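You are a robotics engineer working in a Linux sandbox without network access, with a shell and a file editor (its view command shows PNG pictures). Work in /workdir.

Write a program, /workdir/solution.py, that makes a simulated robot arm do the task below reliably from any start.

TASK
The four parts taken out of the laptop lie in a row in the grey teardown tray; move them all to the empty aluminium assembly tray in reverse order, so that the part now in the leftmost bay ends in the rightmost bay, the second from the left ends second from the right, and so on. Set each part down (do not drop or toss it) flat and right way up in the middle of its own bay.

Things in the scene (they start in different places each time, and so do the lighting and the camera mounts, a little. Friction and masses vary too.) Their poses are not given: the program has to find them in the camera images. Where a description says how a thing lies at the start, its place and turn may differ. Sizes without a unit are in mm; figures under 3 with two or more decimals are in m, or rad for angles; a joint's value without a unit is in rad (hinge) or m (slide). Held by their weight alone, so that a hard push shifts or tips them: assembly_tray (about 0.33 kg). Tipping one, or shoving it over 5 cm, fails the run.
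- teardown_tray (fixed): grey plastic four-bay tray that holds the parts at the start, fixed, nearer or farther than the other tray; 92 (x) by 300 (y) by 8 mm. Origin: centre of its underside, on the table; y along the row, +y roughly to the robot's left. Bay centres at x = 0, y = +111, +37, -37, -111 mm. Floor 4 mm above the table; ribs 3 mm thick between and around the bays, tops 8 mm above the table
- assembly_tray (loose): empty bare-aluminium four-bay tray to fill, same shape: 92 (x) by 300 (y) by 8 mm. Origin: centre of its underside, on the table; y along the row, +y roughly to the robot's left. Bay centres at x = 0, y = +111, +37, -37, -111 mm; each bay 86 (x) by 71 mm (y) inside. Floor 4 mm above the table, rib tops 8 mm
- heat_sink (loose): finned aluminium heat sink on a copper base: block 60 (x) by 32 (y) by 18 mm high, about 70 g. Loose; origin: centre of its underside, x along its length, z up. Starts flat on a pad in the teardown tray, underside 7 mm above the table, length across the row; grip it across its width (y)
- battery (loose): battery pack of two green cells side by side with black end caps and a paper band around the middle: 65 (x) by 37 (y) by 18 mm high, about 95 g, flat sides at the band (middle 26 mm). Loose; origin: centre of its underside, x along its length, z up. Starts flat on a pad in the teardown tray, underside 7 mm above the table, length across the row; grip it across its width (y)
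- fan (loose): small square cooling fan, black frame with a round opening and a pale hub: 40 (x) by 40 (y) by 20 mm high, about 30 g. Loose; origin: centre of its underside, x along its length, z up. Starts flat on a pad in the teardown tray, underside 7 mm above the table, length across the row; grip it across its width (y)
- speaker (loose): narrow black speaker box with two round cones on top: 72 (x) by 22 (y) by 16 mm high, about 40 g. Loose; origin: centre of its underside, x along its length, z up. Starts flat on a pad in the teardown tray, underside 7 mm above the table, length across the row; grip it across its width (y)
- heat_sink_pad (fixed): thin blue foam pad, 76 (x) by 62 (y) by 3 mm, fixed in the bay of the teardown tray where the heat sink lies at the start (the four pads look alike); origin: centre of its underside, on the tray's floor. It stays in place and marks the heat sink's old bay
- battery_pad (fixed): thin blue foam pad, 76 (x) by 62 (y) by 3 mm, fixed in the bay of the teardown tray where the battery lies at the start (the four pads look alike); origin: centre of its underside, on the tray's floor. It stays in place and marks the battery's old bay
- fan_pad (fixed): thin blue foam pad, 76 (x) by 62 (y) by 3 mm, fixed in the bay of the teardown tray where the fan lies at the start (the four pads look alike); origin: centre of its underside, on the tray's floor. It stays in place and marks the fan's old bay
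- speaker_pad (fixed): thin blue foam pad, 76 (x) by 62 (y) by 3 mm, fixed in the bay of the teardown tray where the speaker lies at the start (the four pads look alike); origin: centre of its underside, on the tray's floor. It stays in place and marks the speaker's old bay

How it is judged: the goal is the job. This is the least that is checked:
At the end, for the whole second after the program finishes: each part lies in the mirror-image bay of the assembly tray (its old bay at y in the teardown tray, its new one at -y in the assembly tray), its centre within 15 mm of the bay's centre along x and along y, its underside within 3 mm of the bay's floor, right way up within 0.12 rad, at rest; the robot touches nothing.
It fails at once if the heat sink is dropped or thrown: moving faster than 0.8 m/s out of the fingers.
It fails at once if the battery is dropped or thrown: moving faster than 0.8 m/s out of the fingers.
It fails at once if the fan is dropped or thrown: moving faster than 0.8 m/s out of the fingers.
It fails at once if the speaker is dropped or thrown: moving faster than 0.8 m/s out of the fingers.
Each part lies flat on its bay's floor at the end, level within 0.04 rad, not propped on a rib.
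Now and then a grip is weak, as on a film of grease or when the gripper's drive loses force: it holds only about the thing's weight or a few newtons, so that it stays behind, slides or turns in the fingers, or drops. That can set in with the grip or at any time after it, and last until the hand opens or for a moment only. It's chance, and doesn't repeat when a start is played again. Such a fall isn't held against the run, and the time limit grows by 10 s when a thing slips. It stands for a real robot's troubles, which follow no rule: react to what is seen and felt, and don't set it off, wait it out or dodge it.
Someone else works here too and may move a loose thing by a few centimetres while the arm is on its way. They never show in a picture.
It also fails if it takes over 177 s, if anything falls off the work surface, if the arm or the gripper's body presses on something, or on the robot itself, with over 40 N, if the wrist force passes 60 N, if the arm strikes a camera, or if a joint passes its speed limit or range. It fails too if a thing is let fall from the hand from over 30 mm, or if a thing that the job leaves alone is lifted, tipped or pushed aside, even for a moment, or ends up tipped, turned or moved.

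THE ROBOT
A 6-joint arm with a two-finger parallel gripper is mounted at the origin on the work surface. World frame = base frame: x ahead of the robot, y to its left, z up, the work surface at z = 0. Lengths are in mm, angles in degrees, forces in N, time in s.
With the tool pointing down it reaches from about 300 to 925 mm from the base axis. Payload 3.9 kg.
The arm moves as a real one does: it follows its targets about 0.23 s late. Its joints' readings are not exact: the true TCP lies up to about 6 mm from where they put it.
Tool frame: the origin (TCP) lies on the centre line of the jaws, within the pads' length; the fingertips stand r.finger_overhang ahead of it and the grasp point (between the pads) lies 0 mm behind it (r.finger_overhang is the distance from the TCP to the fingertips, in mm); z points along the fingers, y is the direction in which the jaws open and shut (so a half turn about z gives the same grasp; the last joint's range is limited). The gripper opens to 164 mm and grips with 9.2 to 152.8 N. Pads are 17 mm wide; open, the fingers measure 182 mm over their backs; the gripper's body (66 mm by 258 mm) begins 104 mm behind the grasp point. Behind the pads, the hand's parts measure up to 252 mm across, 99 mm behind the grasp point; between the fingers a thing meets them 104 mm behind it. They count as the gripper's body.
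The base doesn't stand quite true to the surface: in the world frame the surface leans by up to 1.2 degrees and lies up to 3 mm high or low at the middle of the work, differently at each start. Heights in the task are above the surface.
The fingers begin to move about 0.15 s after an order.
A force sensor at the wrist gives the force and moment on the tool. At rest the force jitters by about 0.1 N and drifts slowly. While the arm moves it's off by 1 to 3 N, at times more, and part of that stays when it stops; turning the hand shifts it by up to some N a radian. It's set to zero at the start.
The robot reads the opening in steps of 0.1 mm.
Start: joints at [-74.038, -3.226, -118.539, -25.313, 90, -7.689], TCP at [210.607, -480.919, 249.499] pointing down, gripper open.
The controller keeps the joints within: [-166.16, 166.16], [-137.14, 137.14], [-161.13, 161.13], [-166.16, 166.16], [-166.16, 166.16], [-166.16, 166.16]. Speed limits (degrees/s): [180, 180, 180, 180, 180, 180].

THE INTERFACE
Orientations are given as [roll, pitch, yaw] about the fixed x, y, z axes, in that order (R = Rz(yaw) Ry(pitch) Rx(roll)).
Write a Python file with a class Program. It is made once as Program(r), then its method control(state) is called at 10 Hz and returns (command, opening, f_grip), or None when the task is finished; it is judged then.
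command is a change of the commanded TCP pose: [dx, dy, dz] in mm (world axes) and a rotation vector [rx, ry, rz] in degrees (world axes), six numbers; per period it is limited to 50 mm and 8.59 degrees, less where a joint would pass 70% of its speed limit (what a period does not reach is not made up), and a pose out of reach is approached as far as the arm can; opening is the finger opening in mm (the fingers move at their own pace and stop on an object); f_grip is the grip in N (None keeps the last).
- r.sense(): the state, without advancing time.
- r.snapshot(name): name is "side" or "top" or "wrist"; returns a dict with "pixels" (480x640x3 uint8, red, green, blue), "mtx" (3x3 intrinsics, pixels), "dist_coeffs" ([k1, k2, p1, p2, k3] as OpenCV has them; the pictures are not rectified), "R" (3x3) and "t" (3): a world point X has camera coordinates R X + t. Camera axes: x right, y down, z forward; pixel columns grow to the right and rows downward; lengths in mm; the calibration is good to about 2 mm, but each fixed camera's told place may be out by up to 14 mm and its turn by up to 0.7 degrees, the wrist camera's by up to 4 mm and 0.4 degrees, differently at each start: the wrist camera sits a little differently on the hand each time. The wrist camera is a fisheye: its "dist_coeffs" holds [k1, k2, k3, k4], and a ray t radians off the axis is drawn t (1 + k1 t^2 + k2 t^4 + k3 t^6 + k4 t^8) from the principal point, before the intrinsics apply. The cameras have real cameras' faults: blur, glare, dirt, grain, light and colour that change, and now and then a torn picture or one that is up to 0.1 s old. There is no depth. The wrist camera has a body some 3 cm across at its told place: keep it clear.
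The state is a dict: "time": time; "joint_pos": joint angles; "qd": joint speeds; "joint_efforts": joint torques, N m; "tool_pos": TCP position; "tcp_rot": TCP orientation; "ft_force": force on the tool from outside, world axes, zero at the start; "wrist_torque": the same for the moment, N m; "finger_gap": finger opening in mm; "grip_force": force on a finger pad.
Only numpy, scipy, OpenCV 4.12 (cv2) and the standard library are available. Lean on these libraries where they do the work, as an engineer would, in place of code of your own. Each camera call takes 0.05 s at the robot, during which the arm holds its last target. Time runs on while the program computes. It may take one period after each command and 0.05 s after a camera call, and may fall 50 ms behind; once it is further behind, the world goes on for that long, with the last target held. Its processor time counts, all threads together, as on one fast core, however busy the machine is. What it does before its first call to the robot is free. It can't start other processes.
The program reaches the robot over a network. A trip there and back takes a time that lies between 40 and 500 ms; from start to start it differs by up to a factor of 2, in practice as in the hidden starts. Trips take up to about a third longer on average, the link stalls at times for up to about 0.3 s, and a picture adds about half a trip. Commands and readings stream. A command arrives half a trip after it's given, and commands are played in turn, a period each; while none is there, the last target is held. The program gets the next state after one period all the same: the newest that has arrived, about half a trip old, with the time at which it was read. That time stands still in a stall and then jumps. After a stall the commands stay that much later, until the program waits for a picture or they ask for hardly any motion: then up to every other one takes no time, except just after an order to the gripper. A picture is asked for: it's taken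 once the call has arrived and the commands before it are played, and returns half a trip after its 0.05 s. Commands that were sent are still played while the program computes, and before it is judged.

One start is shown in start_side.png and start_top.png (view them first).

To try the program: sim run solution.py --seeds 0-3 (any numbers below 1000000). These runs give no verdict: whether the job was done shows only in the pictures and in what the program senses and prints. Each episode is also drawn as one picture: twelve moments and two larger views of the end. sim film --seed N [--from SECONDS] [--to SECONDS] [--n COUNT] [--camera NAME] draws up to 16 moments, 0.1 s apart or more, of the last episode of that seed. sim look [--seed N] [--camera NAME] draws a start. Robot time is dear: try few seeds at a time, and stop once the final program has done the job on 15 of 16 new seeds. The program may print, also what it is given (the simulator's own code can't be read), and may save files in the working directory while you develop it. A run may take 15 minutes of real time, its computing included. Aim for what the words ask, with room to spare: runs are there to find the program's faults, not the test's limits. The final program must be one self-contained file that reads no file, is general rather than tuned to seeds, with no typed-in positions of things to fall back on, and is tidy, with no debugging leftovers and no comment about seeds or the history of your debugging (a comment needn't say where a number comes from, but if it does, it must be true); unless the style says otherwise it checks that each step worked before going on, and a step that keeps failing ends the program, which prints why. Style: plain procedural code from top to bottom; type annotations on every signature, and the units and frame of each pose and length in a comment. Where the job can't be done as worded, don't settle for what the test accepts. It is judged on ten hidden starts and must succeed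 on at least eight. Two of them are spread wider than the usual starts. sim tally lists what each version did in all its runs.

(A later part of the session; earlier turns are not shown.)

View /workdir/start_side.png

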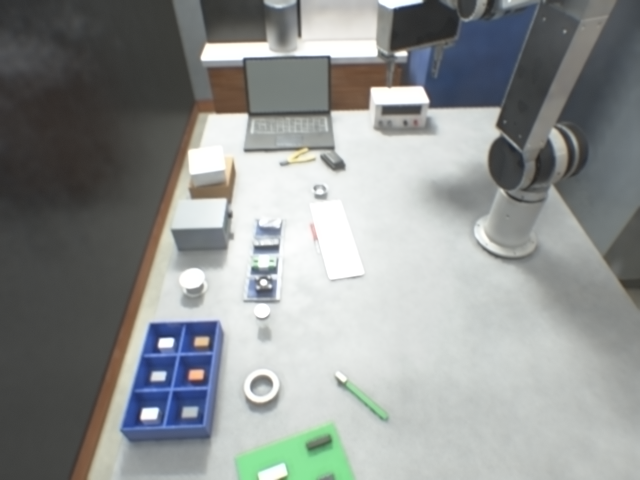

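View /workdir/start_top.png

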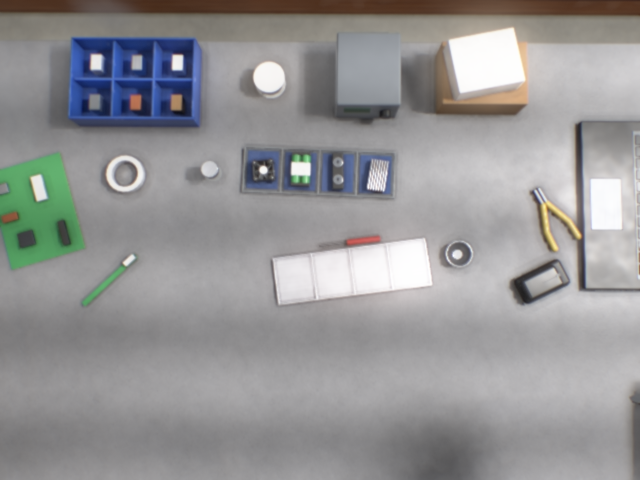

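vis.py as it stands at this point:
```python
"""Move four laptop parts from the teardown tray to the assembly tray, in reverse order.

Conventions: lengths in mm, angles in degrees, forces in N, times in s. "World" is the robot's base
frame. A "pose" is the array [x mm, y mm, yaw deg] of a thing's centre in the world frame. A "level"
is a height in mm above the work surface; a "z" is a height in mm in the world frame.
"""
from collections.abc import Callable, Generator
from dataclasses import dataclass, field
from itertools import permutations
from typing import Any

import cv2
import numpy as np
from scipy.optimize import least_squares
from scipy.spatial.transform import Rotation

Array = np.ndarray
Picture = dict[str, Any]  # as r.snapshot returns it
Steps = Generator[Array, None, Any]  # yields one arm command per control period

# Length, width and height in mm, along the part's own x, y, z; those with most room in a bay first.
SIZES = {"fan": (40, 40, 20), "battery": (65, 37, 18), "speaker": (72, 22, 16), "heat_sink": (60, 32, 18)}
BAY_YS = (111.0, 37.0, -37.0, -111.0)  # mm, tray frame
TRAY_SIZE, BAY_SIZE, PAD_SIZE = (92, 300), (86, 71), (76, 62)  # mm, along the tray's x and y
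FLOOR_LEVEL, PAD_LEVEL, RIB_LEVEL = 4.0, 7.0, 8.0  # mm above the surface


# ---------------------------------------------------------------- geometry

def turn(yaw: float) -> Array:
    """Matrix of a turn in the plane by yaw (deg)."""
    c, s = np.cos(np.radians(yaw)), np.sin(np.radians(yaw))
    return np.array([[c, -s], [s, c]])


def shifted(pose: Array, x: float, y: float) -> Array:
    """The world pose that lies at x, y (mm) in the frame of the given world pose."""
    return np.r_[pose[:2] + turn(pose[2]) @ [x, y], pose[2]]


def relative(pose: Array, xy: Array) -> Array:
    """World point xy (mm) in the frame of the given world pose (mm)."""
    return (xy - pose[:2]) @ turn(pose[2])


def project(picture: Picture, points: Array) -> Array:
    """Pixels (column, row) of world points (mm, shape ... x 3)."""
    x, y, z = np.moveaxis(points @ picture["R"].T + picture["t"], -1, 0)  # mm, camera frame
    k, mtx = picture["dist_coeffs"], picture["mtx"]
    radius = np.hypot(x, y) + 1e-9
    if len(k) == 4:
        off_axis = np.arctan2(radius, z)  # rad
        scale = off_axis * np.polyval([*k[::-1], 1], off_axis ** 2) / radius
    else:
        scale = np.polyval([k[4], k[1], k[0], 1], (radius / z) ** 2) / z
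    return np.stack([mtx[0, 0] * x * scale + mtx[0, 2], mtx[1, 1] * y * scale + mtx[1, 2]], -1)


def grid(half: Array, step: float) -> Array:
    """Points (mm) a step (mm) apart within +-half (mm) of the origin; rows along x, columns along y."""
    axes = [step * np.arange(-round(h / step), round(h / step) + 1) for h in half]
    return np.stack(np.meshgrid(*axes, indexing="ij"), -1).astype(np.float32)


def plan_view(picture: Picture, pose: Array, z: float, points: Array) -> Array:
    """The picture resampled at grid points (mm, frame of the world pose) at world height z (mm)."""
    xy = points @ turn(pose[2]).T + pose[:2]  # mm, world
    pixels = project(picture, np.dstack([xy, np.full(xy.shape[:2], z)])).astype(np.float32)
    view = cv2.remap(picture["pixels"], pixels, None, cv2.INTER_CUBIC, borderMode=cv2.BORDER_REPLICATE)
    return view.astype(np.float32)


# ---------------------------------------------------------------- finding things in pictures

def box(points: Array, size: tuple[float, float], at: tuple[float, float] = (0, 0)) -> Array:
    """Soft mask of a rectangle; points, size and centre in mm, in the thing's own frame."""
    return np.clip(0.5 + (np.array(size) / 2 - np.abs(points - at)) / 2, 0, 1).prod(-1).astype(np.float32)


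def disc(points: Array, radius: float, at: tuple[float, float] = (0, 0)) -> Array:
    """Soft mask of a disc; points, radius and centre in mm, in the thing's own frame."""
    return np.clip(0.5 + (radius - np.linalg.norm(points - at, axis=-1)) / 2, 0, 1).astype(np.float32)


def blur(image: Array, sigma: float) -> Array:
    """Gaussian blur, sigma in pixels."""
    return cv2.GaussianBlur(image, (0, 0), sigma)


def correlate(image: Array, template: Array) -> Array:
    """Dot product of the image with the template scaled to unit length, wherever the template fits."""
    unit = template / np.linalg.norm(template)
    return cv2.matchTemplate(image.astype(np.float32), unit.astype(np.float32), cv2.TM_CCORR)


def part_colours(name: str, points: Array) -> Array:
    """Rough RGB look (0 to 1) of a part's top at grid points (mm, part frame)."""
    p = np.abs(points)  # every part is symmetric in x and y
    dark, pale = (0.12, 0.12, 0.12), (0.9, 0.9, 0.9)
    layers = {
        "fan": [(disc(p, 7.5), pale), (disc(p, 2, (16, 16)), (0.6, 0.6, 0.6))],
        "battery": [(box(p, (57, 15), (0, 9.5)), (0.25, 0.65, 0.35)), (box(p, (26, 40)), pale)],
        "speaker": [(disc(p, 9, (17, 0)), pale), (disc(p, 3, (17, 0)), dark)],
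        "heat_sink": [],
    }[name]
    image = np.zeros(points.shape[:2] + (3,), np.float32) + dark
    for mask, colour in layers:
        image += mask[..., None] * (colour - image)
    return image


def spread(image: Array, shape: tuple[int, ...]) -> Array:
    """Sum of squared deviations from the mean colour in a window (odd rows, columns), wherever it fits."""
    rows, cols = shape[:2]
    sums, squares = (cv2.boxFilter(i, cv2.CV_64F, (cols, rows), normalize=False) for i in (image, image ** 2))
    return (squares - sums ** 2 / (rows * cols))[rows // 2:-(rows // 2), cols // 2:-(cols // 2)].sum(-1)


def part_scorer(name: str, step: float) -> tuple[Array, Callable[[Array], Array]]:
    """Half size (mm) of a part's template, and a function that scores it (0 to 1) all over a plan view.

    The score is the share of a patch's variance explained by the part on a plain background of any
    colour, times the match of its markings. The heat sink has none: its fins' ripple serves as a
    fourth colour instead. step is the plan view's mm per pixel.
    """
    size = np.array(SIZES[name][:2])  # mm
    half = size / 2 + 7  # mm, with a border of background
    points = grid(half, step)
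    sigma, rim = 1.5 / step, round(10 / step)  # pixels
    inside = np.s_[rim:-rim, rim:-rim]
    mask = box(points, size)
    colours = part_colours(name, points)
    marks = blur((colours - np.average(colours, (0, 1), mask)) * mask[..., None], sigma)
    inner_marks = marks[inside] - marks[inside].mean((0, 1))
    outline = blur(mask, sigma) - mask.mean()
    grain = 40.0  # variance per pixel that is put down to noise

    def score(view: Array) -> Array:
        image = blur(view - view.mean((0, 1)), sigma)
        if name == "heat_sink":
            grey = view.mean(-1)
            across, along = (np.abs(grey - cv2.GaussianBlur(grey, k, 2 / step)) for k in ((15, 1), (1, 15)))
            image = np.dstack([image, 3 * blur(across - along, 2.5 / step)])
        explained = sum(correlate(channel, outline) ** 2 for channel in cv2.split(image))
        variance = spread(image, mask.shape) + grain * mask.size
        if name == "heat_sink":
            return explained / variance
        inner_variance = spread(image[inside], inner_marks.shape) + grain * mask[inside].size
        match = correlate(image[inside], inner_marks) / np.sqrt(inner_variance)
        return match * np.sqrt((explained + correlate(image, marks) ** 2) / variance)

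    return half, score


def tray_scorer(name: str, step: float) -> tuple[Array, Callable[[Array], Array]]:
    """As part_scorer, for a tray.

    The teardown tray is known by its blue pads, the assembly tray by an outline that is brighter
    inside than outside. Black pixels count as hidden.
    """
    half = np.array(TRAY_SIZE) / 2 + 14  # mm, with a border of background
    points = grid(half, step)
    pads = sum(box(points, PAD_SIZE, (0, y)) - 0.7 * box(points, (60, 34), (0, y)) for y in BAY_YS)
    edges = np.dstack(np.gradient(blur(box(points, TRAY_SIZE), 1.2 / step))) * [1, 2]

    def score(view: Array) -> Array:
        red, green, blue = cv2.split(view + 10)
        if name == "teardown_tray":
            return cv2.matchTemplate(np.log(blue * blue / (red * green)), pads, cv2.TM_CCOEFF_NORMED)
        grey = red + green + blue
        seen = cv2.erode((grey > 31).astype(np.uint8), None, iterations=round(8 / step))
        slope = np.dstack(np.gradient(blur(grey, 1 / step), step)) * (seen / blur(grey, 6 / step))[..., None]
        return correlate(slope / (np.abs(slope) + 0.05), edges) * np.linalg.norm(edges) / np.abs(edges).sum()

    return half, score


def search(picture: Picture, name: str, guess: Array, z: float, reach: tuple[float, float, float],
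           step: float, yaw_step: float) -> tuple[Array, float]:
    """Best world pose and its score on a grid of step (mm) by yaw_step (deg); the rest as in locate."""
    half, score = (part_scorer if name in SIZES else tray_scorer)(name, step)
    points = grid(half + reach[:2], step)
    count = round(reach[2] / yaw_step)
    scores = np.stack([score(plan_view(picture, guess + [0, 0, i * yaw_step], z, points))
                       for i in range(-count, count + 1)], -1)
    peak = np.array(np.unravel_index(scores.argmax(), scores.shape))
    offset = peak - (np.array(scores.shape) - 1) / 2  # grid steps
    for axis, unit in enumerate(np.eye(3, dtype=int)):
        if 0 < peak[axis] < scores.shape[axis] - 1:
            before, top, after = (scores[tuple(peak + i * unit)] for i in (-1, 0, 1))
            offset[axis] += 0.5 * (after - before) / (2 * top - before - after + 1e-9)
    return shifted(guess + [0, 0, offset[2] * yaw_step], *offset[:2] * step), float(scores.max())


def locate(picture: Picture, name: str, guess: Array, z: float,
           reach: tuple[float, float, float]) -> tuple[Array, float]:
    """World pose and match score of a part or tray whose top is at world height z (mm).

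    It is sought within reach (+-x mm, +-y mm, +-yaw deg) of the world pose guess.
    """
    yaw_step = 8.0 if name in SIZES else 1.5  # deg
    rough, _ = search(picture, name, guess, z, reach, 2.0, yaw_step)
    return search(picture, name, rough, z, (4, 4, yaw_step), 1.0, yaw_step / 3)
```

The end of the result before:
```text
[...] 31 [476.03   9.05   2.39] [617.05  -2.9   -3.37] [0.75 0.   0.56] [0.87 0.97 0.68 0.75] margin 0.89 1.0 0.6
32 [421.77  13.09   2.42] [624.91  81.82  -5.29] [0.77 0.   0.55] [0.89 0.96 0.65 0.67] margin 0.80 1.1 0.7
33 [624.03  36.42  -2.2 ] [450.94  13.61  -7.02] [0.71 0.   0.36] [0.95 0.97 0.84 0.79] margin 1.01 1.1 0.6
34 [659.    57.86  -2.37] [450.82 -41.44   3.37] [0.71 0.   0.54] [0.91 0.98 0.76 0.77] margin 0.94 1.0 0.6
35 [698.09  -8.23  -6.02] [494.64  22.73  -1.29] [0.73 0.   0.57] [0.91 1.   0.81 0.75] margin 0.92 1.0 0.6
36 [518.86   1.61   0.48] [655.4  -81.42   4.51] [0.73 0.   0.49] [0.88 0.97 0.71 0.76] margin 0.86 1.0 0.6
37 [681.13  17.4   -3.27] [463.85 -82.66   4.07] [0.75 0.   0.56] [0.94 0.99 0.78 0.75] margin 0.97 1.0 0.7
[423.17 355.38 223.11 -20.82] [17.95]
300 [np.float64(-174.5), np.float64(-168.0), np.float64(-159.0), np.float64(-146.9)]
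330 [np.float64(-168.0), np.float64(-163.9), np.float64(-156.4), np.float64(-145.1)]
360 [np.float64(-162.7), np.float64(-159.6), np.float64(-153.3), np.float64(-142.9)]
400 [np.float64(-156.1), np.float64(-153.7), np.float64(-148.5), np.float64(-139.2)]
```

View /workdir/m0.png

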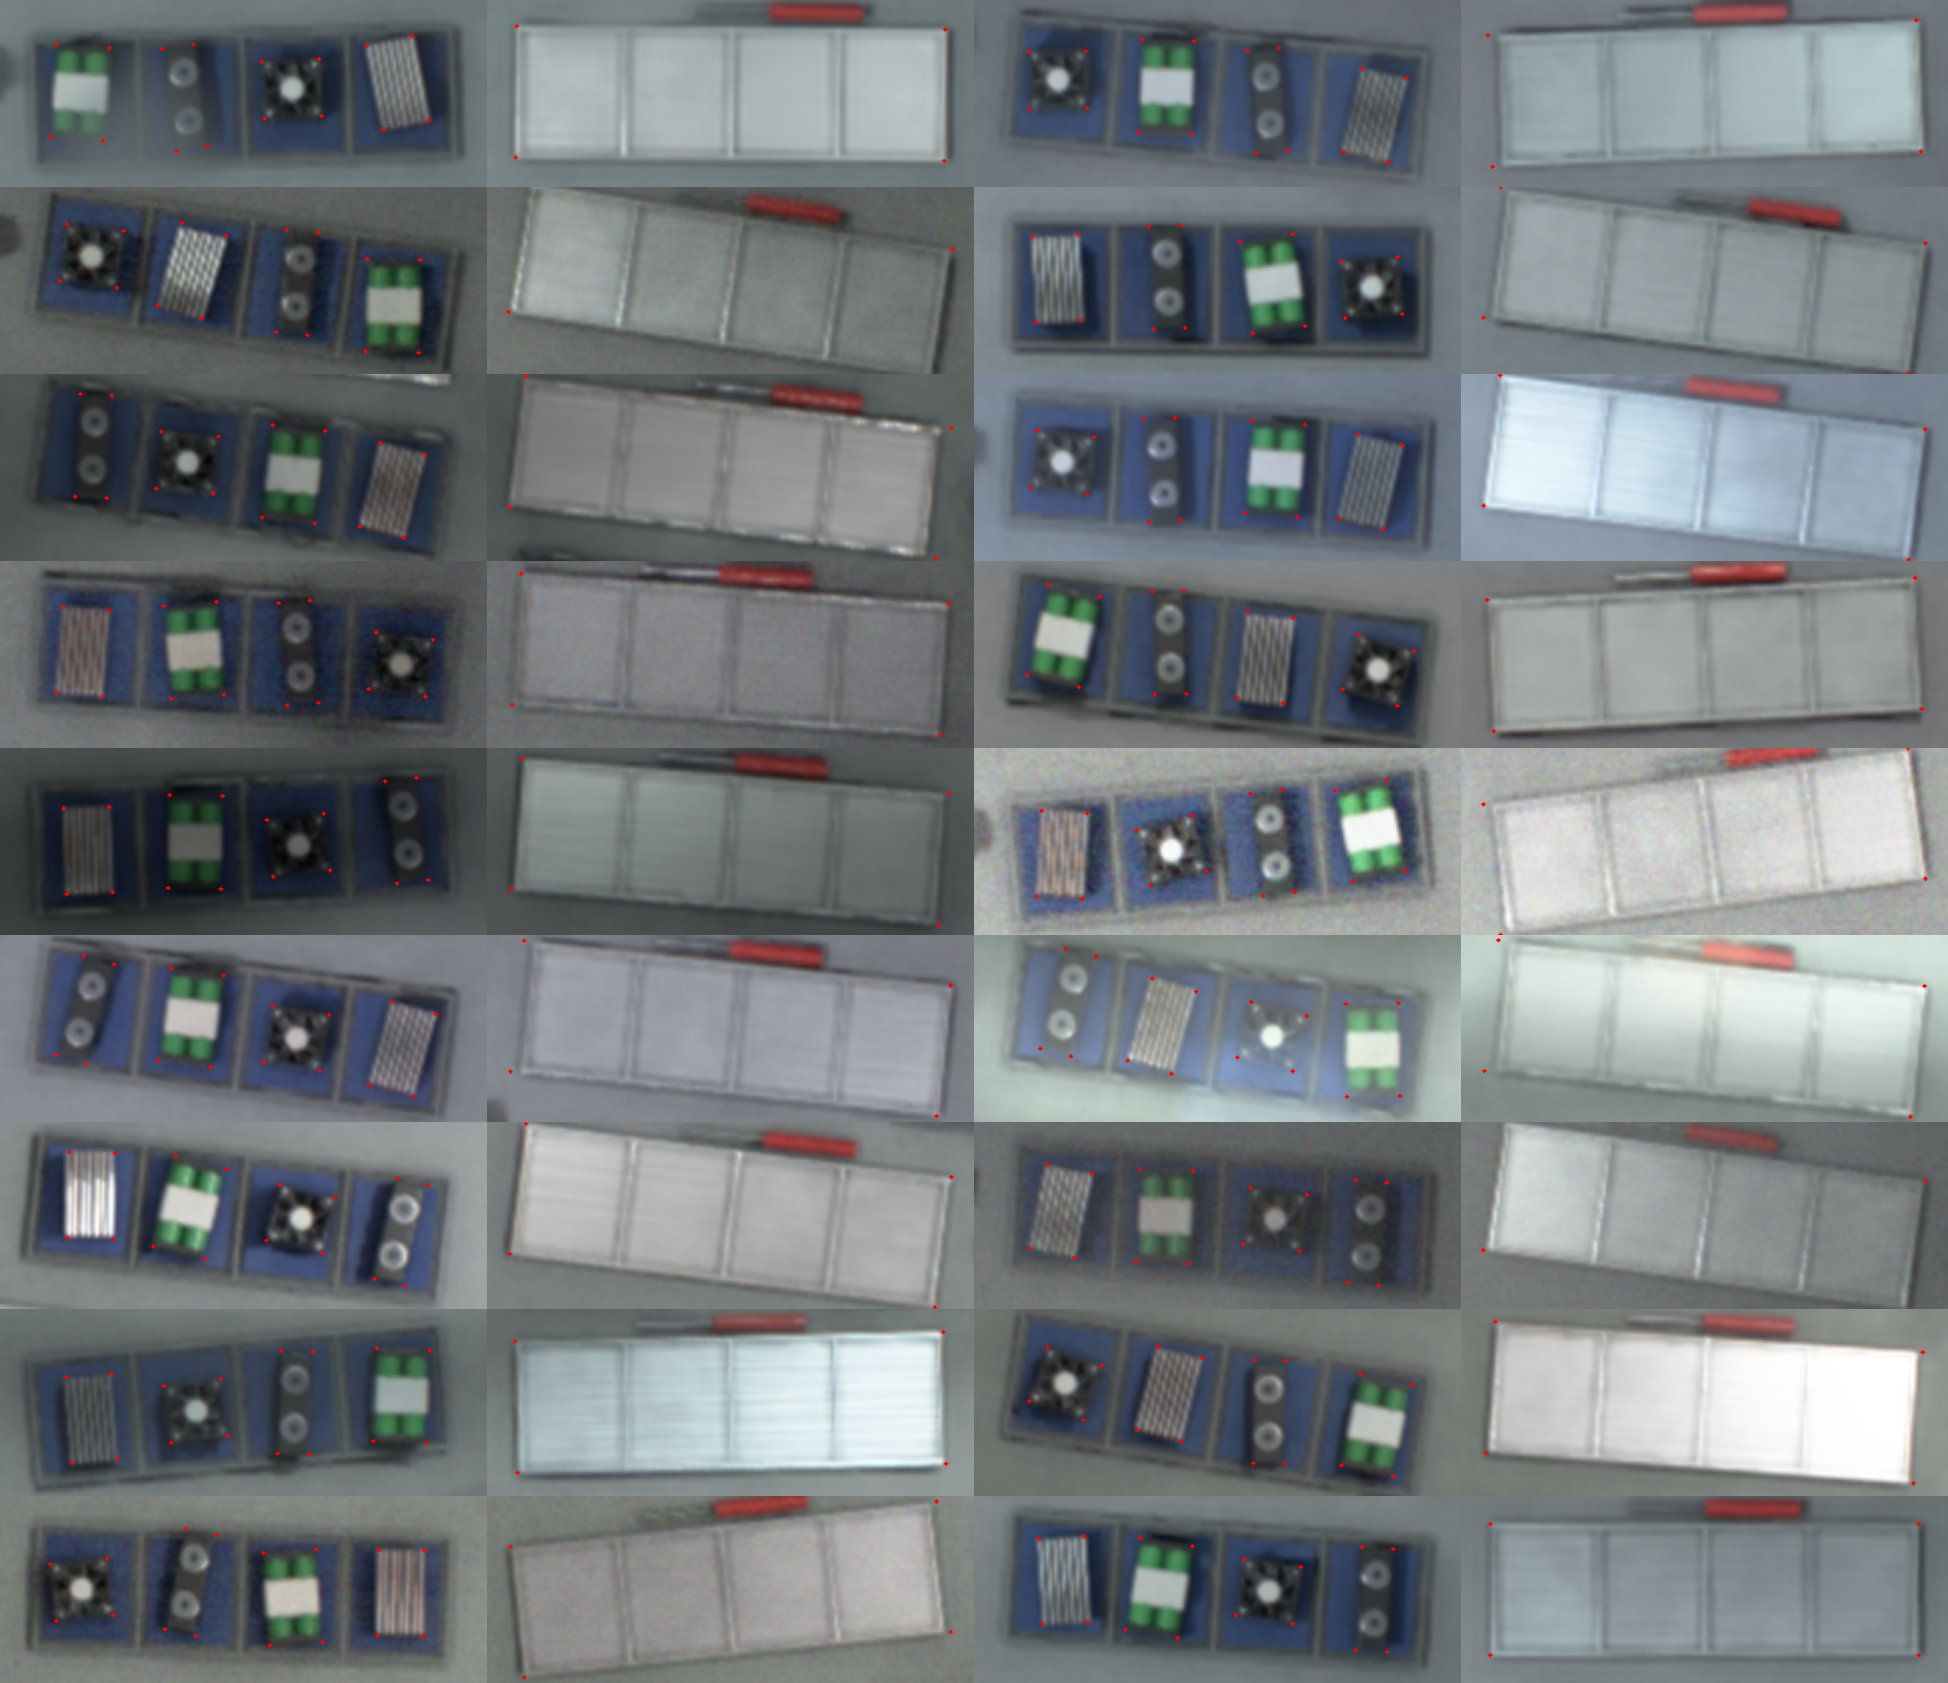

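```bash
cd /workdir; cat > rest.py <<'E'


# ---------------------------------------------------------------- what is known about the job

class JobFailed(Exception):
    """A step keeps failing; the message says which."""


@dataclass
class Job:
    """The robot, its orders and what has been measured so far."""
    r: Any
    state: dict[str, Any] = field(default_factory=dict)  # newest reading
    target: Array = field(default_factory=lambda: np.zeros(4))  # ordered fingertip x, y, z (mm), yaw (deg), world
    opening: float = 70.0  # ordered finger opening, mm
    held: str | None = None  # the part between the fingers
    # Correction of each camera's told pose: rotation vector (deg) and shift (mm), camera frame.
    fixes: dict[str, Array] = field(default_factory=lambda: {"top": np.zeros(6), "wrist": np.zeros(6)})
    # The surface's world z (mm) at WORK_CENTRE and its slopes along world x and y, and their covariance.
    plane: Array = field(default_factory=lambda: np.zeros(3))
    plane_cov: Array = field(default_factory=lambda: np.diag([3.0, 0.012, 0.008]) ** 2)
    trays: dict[str, Array] = field(default_factory=dict)  # world poses
    parts: dict[str, Array] = field(default_factory=dict)  # world poses
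    goal_ys: dict[str, float] = field(default_factory=dict)  # mm, assembly tray frame


def surface_z(job: Job, pose: Array) -> float:
    """World z (mm) of the work surface under a world pose."""
    return float(np.r_[1, pose[:2] - WORK_CENTRE[:2]] @ job.plane)


def surface_doubt(job: Job, pose: Array) -> float:
    """Standard deviation (mm) of surface_z under a world pose."""
    row = np.r_[1, pose[:2] - WORK_CENTRE[:2]]
    return float(np.sqrt(row @ job.plane_cov @ row + TOUCH_NOISE ** 2))


def note_surface(job: Job, pose: Array, z: float) -> None:
    """Refine the surface plane with its world z (mm) as felt under a world pose, unless that is implausible."""
    error, doubt = z - surface_z(job, pose), surface_doubt(job, pose)  # mm
    if abs(error) < 3.5 * doubt:
        gain = job.plane_cov @ np.r_[1, pose[:2] - WORK_CENTRE[:2]] / doubt ** 2
        job.plane = job.plane + gain * error
        job.plane_cov = job.plane_cov - np.outer(gain, gain) * doubt ** 2


def support_level(job: Job, pose: Array, size: tuple[float, ...]) -> float:
    """Highest level (mm) of table or tray under a rectangle of this size (mm) at a world pose."""
    xy = grid(np.array(size[:2]) / 2, 1.0) @ turn(pose[2]).T + pose[:2]  # mm, world
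    level = 0.0
    for tray, floor in (("teardown_tray", PAD_LEVEL), ("assembly_tray", FLOOR_LEVEL)):
        points = relative(job.trays[tray], xy)  # mm, tray frame
        on_tray = box(points, TRAY_SIZE) > 0.5
        in_bay = sum(box(points, BAY_SIZE, (0, y)) for y in BAY_YS) > 0.1
        level = max(level, float((on_tray * np.where(in_bay, floor, RIB_LEVEL)).max()))
    return level


def top_z(job: Job, name: str, pose: Array) -> float:
    """World z (mm) of the top of a part that lies at a world pose."""
    return surface_z(job, pose) + support_level(job, pose, SIZES[name]) + SIZES[name][2]


def goal_pose(job: Job, name: str) -> Array:
    """World pose of the middle of a part's bay in the assembly tray."""
    return shifted(job.trays["assembly_tray"], 0, job.goal_ys[name])


def is_placed(job: Job, name: str) -> bool:
    """Whether the part was last seen in the middle of its bay and clear of the ribs."""
    goal, pose = goal_pose(job, name), job.parts[name]
    offset = np.abs(relative(goal, pose[:2]))  # mm, bay frame
    extent = np.abs(turn(pose[2] - goal[2])) @ SIZES[name][:2] / 2  # mm, bay frame
    return bool((offset < PLACE_TOLERANCE).all() and (offset + extent < np.array(BAY_SIZE) / 2 - 1.5).all())


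# ---------------------------------------------------------------- moving

def fingertips(job: Job) -> Array:
    """Measured fingertip x, y, z (mm) and hand yaw (deg) in the world frame; the hand points down."""
    return np.r_[np.array(job.state["tool_pos"]) - [0, 0, job.r.finger_overhang], job.state["tcp_rot"][2]]


def has_slipped(job: Job) -> bool:
    """Whether the fingers should hold a part, but their gap is not its width."""
    return job.held is not None and abs(job.state["finger_gap"] - SIZES[job.held][1]) > 3.5


def step_to(job: Job, target: Array) -> Array:
    """The command for one period that takes the fingertips to x, y, z (mm), yaw (deg) in the world frame."""
    change = target - job.target
    job.target = target
    return np.r_[change[:3], 0, 0, change[3]]


def wait(job: Job, periods: int) -> Steps:
    """Hold still."""
    for _ in range(periods):
        yield step_to(job, job.target)


def glide(job: Job, pose: Array, z: float, speed: float = FREE_SPEED) -> Steps:
    """Order a smooth straight move to a world pose and fingertip z (mm), at up to speed (mm/s)."""
    start, change = job.target, np.r_[pose[:2], z, pose[2]] - job.target
    length = max(np.linalg.norm(change[:3]), abs(change[3]) * speed / TURN_SPEED)  # mm
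    seconds = np.pi / 2 * max(length / speed, np.sqrt(2 * length / ACCELERATION))
    for phase in np.linspace(0, np.pi, int(seconds / PERIOD) + 2)[1:]:
        yield step_to(job, start + change * (1 - np.cos(phase)) / 2)
        if has_slipped(job):
            return


def settle(job: Job) -> Steps:
    """Wait until the arm stands at its target; if it stops short, adopt where it is and return False."""
    for _ in range(25):
        if np.abs(fingertips(job) - job.target).max() < 1.0 and np.abs(job.state["qd"]).max() < 0.8:
            return True
        yield from wait(job, 1)
    job.target = fingertips(job)
    return False


def move(job: Job, pose: Array, z: float, speed: float = FREE_SPEED) -> Steps:
    """As glide, and wait until the arm is there."""
    for _ in range(TRIES):
        yield from glide(job, pose, z, speed)
        if (yield from settle(job)):
            return
    raise JobFailed(f"the arm does not reach x, y, yaw = {pose.round()}, z = {z:.0f}")


def feel_down(job: Job, lowest_z: float) -> Steps:
    """Creep down until the hand meets something; return the fingertips' world z (mm), or None at lowest_z."""
    forces = []  # N, world z
    for _ in range(2):
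        yield from wait(job, 1)
        forces.append(job.state["ft_force"][2])
    for _ in range(int((job.target[2] - lowest_z) / (TOUCH_SPEED * PERIOD)) + 8):
        yield step_to(job, job.target - [0, 0, np.clip(job.target[2] - lowest_z, 0, TOUCH_SPEED * PERIOD), 0])
        if job.state["ft_force"][2] - np.median(forces) > TOUCH_FORCE:
            z = fingertips(job)[2]
            yield step_to(job, np.r_[job.target[:2], z, job.target[3]])
            return z
        if has_slipped(job):
            break
        forces.append(job.state["ft_force"][2])
    return None


def open_fingers(job: Job, opening: float) -> Steps:
    """Set the free fingers to an opening (mm) and wait until they are there."""
    job.held, job.opening = None, opening
    for _ in range(30):
        if abs(job.state["finger_gap"] - opening) < 1.5:
            return True
        yield from wait(job, 1)
    return False


def close_fingers(job: Job, name: str) -> Steps:
    """Close on a part; return whether the fingers have stopped at its width."""
    width = SIZES[name][1]  # mm
    job.opening = width - 12.0
    gripping = 0  # periods in a row
    for _ in range(25):
        yield from wait(job, 1)
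        at_width = abs(job.state["finger_gap"] - width) < 2.5
        gripping = gripping + 1 if at_width and job.state["grip_force"] > GRIP_FORCE / 2 else 0
        if gripping == 3:
            job.held = name
            return True
    return False


def rise(job: Job, level: float, speed: float = FREE_SPEED) -> Steps:
    """Order the fingertips straight up to a level (mm), at up to speed (mm/s)."""
    here = job.target[[0, 1, 3]]  # world pose
    yield from glide(job, here, max(job.target[2], surface_z(job, here) + level), speed)


def reachable_z(pose: Array, z: float) -> float:
    """Fingertip world z (mm), raised where the world pose is so near the base that the elbow would fold up."""
    return max(z, 2.4 * (385 - float(np.hypot(*pose[:2]))))


# ---------------------------------------------------------------- looking

def corrected(picture: Picture, fix: Array) -> Picture:
    """The picture with its camera pose corrected by a rotation vector (deg) and shift (mm), camera frame."""
    rotation = Rotation.from_rotvec(fix[:3], degrees=True).as_matrix()
    return {**picture, "R": rotation @ picture["R"], "t": rotation @ picture["t"] + fix[3:]}


def look(job: Job, camera: str) -> Picture:
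    """Take a picture, with the best known camera pose."""
    return corrected(job.r.snapshot(camera), job.fixes[camera])


def find_scene(job: Job) -> Picture:
    """Find the trays, and which part lies in which bay; return the top picture that shows them."""
    for _ in range(TRIES):
        picture = look(job, "top")
        scores = {}
        for tray in ("teardown_tray", "assembly_tray"):
            job.trays[tray], scores[tray] = locate(picture, tray, WORK_CENTRE, RIB_LEVEL, WORK_REACH)
        fits = {(name, y): locate(picture, name, shifted(job.trays["teardown_tray"], 0, y),
                                  PAD_LEVEL + SIZES[name][2], (16, 20, 24)) for name in SIZES for y in BAY_YS}
        order = max(permutations(BAY_YS), key=lambda ys: sum(fits[key][1] for key in zip(SIZES, ys)))
        for name, y in zip(SIZES, order):
            job.parts[name], scores[name] = fits[name, y]
            job.goal_ys[name] = -y
        missing = [name for name, score in scores.items() if score < MIN_SCORES[name]]
        if not missing:
            return picture
    raise JobFailed(f"cannot find {', '.join(missing)} at the start")


def calibrate(job: Job, top_picture: Picture) -> Steps:
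    """Correct the top and wrist cameras' poses by viewing the parts with the hand turned three ways."""
    names = list(SIZES)
    pictures = [("top", top_picture)]
    pixels = [project(top_picture, np.array([np.r_[job.parts[n][:2], top_z(job, n, job.parts[n])] for n in names]))]
    weights = [np.ones(len(names))]
    for x, y, yaw in ((-10, 135, -90), (-60, -14, 0), (10, -135, 90)):  # hand in the tray's frame: mm, mm, deg
        hand = shifted(job.trays["teardown_tray"], x, y) + [0, 0, yaw]
        yield from move(job, hand, reachable_z(hand, 85.0))
        picture = job.r.snapshot("wrist")
        zs = [top_z(job, n, job.parts[n]) for n in names]  # mm, world
        fits = [locate(picture, n, job.parts[n], z, (34, 34, 8)) for n, z in zip(names, zs)]
        pictures.append(("wrist", picture))
        pixels.append(project(picture, np.array([np.r_[pose[:2], z] for (pose, _), z in zip(fits, zs)])))
        weights.append(np.array([score > MIN_SCORES[n] for n, (_, score) in zip(names, fits)]))

    # Unknowns: top camera fix (6), wrist camera fix (6), surface plane (3), the parts' world x, y (mm).
    priors = np.r_[[0.4] * 3, [8.0] * 3, [0.25] * 3, [2.5] * 3, 2.5, 0.012, 0.012]
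    levels = np.array([PAD_LEVEL + SIZES[n][2] for n in names])  # mm

    def misfit(unknowns: Array) -> Array:
        fixes = {"top": unknowns[:6], "wrist": unknowns[6:12]}
        xy = unknowns[15:].reshape(-1, 2)
        tops = np.c_[xy, unknowns[12] + (xy - WORK_CENTRE[:2]) @ unknowns[13:15] + levels]  # mm, world
        errors = [(project(corrected(picture, fixes[camera]), tops) - seen) * weight[:, None] / PIXEL_NOISE
                  for (camera, picture), seen, weight in zip(pictures, pixels, weights)]
        return np.r_[unknowns[:15] / priors, np.ravel(errors)]

    start = np.r_[np.zeros(15), np.ravel([job.parts[n][:2] for n in names])]
    fit = least_squares(misfit, start, x_scale=np.r_[priors, [5.0] * 8], loss="soft_l1", f_scale=1.5, ftol=1e-4)
    print('calib', fit.x[:15].round(3), np.array(weights).ravel(), fit.fun[15:].round(1))  #DBG
    job.fixes = {"top": fit.x[:6], "wrist": fit.x[6:12]}
    job.plane = fit.x[12:15]
    top_picture = corrected(top_picture, job.fixes["top"])
    for tray, pose in job.trays.items():
        job.trays[tray], _ = locate(top_picture, tray, pose, surface_z(job, pose) + RIB_LEVEL, (34, 34, 1.5))
    for name, xy in zip(names, fit.x[15:].reshape(-1, 2)):
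        job.parts[name] = np.r_[xy, job.parts[name][2]]


def stand_back(job: Job, y: float) -> Steps:
    """Take the hand out of the top camera's view of the trays, towards the base, at world y (mm)."""
    nearest = min(pose[0] for pose in [*job.trays.values(), *job.parts.values()])  # mm, world x
    pose = np.array([max(nearest - 125, 320), y, 0])
    yield from rise(job, HOVER_LEVEL)
    yield from move(job, pose, reachable_z(pose, 90.0))


def survey(job: Job) -> None:
    picture = look(job, "top")
    pose = job.trays["assembly_tray"]
    job.trays["assembly_tray"], s = locate(picture, "assembly_tray", pose, surface_z(job, pose) + RIB_LEVEL, (60, 60, 15))
    for name, pose in job.parts.items():
        job.parts[name], s = locate(picture, name, pose, top_z(job, name, pose), (36, 36, 24))


# ---------------------------------------------------------------- picking and placing

def pick(job: Job, name: str) -> Steps:
    pose = job.parts[name]
    job.opening = SIZES[name][1] + 14.0
    behind = shifted(pose, -42, 0)
    yield from move(job, behind, reachable_z(behind, surface_z(job, pose) + HOVER_LEVEL))
    seen, score = locate(look(job, "wrist"), name, pose, top_z(job, name, pose), (30, 30, 24))
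    if score > MIN_SCORES[name] and np.hypot(*(seen - pose)[:2]) > 4:
        pose = seen
    under = support_level(job, pose, SIZES[name])
    yield from glide(job, pose, top_z(job, name, pose) + 14)
    yield from wait(job, 2)
    doubt = surface_doubt(job, pose)
    yield from move(job, pose, surface_z(job, pose) + RIB_LEVEL + 1 + 2.5 * doubt, 60)
    z = yield from feel_down(job, surface_z(job, pose) - 3 * doubt)
    print('touch', z, surface_z(job, pose) + PAD_LEVEL, doubt)  #DBG
    note_surface(job, pose, z - support_level(job, pose, (FINGER_WIDTH, job.opening + 2 * FINGER_THICKNESS)))
    yield from move(job, pose, surface_z(job, pose) + under + GRIP_HEIGHT)
    if not (yield from close_fingers(job, name)):
        yield from open_fingers(job, SIZES[name][1] + 14.0)
        return False
    yield from rise(job, CARRY_LEVEL, 100)
    return not has_slipped(job)


def place(job: Job, name: str) -> Steps:
    goal = goal_pose(job, name)
    yield from wait(job, 1)
    yield from move(job, goal, surface_z(job, goal) + CARRY_LEVEL, CARRY_SPEED)
    job.parts[name] = fingertips(job)[[0, 1, 3]]
    if has_slipped(job):
        return
    look(job, "top"); look(job, "wrist"); job.r.snapshot("side")
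    rest_z, doubt = surface_z(job, goal) + FLOOR_LEVEL + GRIP_HEIGHT, surface_doubt(job, goal)
    yield from move(job, goal, rest_z + 2 + 2.5 * doubt, 60)
    z = yield from feel_down(job, rest_z - 3 - 3 * doubt)
    print('set', z, rest_z, doubt)  #DBG
    if z is not None:
        note_surface(job, goal, z - FLOOR_LEVEL - GRIP_HEIGHT)
    yield from wait(job, 3)
    yield from open_fingers(job, SIZES[name][1] + 9.0)


def run(job: Job) -> Steps:
    top_picture = find_scene(job)
    yield np.zeros(6)
    job.target = fingertips(job)
    yield from calibrate(job, top_picture)
    for name in SIZES:
        if (yield from pick(job, name)):
            yield from place(job, name)
        job.held = None
        yield from stand_back(job, job.target[1])
        survey(job)
        print(job.state['time'], name, relative(goal_pose(job, name), job.parts[name][:2]), job.parts[name][2] - goal_pose(job, name)[2])  #DBG


class Program:
    """The robot's entry point: plays run one control period at a time."""

    def __init__(self, r: Any) -> None:
        cv2.setNumThreads(1)
        self.job = Job(r)
        self.steps = run(self.job)

    def control(self, state: dict[str, Any]) -> tuple[Array, float, float] | None:
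        """Next pose change (mm and deg, world axes), finger opening (mm) and grip (N); None at the end."""
        self.job.state = state
        try:
            return next(self.steps), self.job.opening, GRIP_FORCE
        except StopIteration:
            return None
        except JobFailed as reason:
            print(f"Stopped: {reason}.")
            return None
E
python3 - <<'E'
s=open('vis.py').read()
s=s.replace('''# mm above the surface

''','''# mm above the surface
FINGER_WIDTH, FINGER_THICKNESS = 17.0, 9.0  # mm, along the tool's x and y

WORK_CENTRE = np.array([580.0, 0.0, 0.0])  # world pose: middle of the area in reach that is searched
WORK_REACH = (250, 300, 27)  # +-x mm, +-y mm, +-yaw deg about it
MIN_SCORES = {"teardown_tray": 0.45, "assembly_tray": 0.2,
              "fan": 0.55, "battery": 0.6, "speaker": 0.35, "heat_sink": 0.35}
PIXEL_NOISE = 0.35  # pixels, of a part's centre
TOUCH_NOISE = 0.6  # mm, of a felt height

PERIOD = 0.1  # s
FREE_SPEED, CARRY_SPEED, TOUCH_SPEED = 380.0, 250.0, 4.0  # mm/s
ACCELERATION = 900.0  # mm/s^2
TURN_SPEED = 80.0  # deg/s
GRIP_FORCE, TOUCH_FORCE = 20.0, 2.5  # N
GRIP_HEIGHT = 5.0  # mm from a part's underside up to the fingertips, which keeps them above the ribs
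CARRY_LEVEL, HOVER_LEVEL = 43.0, 60.0  # mm, fingertips above the surface
PLACE_TOLERANCE = 7.0  # mm from the middle of the bay, along the tray's x and y
TRIES = 4

''',1)
open('solution.py','w').write(s+open('rest.py').read())
E
cat > wrap.py <<'E'

import pickle as _pk, os as _os
np.set_printoptions(precision=2,suppress=True,linewidth=200)
_P=Program; _loc=locate; _LOG=[]
def locate(p,n,g,z,reach):
    o=_loc(p,n,g,z,reach); _LOG.append((p.get('idx'),p.get('name'),n,np.array(g),z,reach,o)); return o
class _R:
    def __init__(s,r): s.r=r; s.finger_overhang=r.finger_overhang; s.shots=[]
    def sense(s): return s.r.sense()
    def snapshot(s,n):
        d=dict(s.r.snapshot(n)); d['name']=n; d['st']=s.r.sense(); d['idx']=len(s.shots); d['held']=s.job.held; d['fix']=s.job.fixes.get(n,np.zeros(6))
        if not s.shots:
            s.id='%05d'%(int(abs(d['t'][0])*1e4)%100000); print('ID',s.id); s.f=open(f'data/{s.id}.pkl','wb',buffering=0)
        s.shots.append(0); _pk.dump(('shot',d),s.f); return d
class Program:
    def __init__(s,r): s.r=_R(r); s.p=_P(s.r); s.r.job=s.p.job
    def control(s,st):
        o=s.p.control(st); j=s.p.job
        _pk.dump(('tick',(st,j.target,j.opening,j.held)),s.r.f)
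        while _LOG: _pk.dump(('loc',_LOG.pop(0)),s.r.f)
        if o is None and j.parts:
            print('final',*[f"{n}{np.r_[relative(goal_pose(j,n),j.parts[n][:2]),j.parts[n][2]-goal_pose(j,n)[2]].round(1)}" for n in SIZES])
        return o
E
cat >> u.py <<'E'
def load(i):
    D={'shot':[],'tick':[],'loc':[]};f=open(f'data/{i}.pkl','rb')
    while 1:
        try:k,v=pickle.load(f)
        except Exception:return D['shot'],D['tick'],D['loc']
        D[k].append(v)
E
cat solution.py wrap.py > dev.py; sim run dev.py --seeds 1
```

```text
seed 1: ran (99.99 s, 3.74 s of it while the program computed)
  peaks (forces smoothed over 0.04 s; joint_speed as a share of its limit): {'wrist_N': 43.69, 'joint_speed': 0.52}
  printed:
    ID 00605
    calib [-0.34 -0.42  0.29 -5.91  5.78  8.64 -0.12 -0.08 -0.14 -2.38  1.03  0.53 -1.09 -0.    0.  ] [1. 1. 1. 1. 1. 1. 1. 0. 1. 1. 1. 1. 1. 1. 1. 1.] [-0.1 -0.1 -0.4  0.4 -0.1  0.2  0.7 -0.6  0.1 -0.1 -0.7 -0.2  0.  -0.3 -0.  -0.   0.2  0.2  0.2  0.2 -0.2  0.3 -0.1  0.5  0.2 -0.2 -0.  -0.   0.5 -0.1 -0.1 -0.5]
    touch 8.40989591934402 5.841143482243025 3.2944056921726412
    set 12.356887990723251 8.986819214280994 2.7341163851222987
    35.3583 fan [0.29 1.33] 0.2424256505146083
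    touch 7.315497250226784 7.822360425894868 0.9003944457662235
    set 12.22525559298644 12.000370066987795 0.916101095729756
    56.2583 battery [-1.03  0.41] -0.1342735617780897
    touch 7.717400567262523 7.8036187507759704 0.8794126527681533
    set 12.126920861084457 12.036927823243651 0.8744285113571907
    76.8583 speaker [ 0.24 -0.15] 0.33036183450782564
    touch 7.77819296858382 7.986657427246834 0.8512805002301664
    set 11.979661056326346 12.095073841746586 0.8210518158879994
    97.7333 heat_sink [ 5.06 -2.37] 3.3538747523232857
    final fan[-0.   1.4  0.6] battery[-0.8  1.2 -0.2] speaker[0.4 0.4 0.4] heat_sink[ 5.1 -2.4  3.4]
seed 1 drawn, picture: /workdir/pics/film_2_1.png
1 run
```

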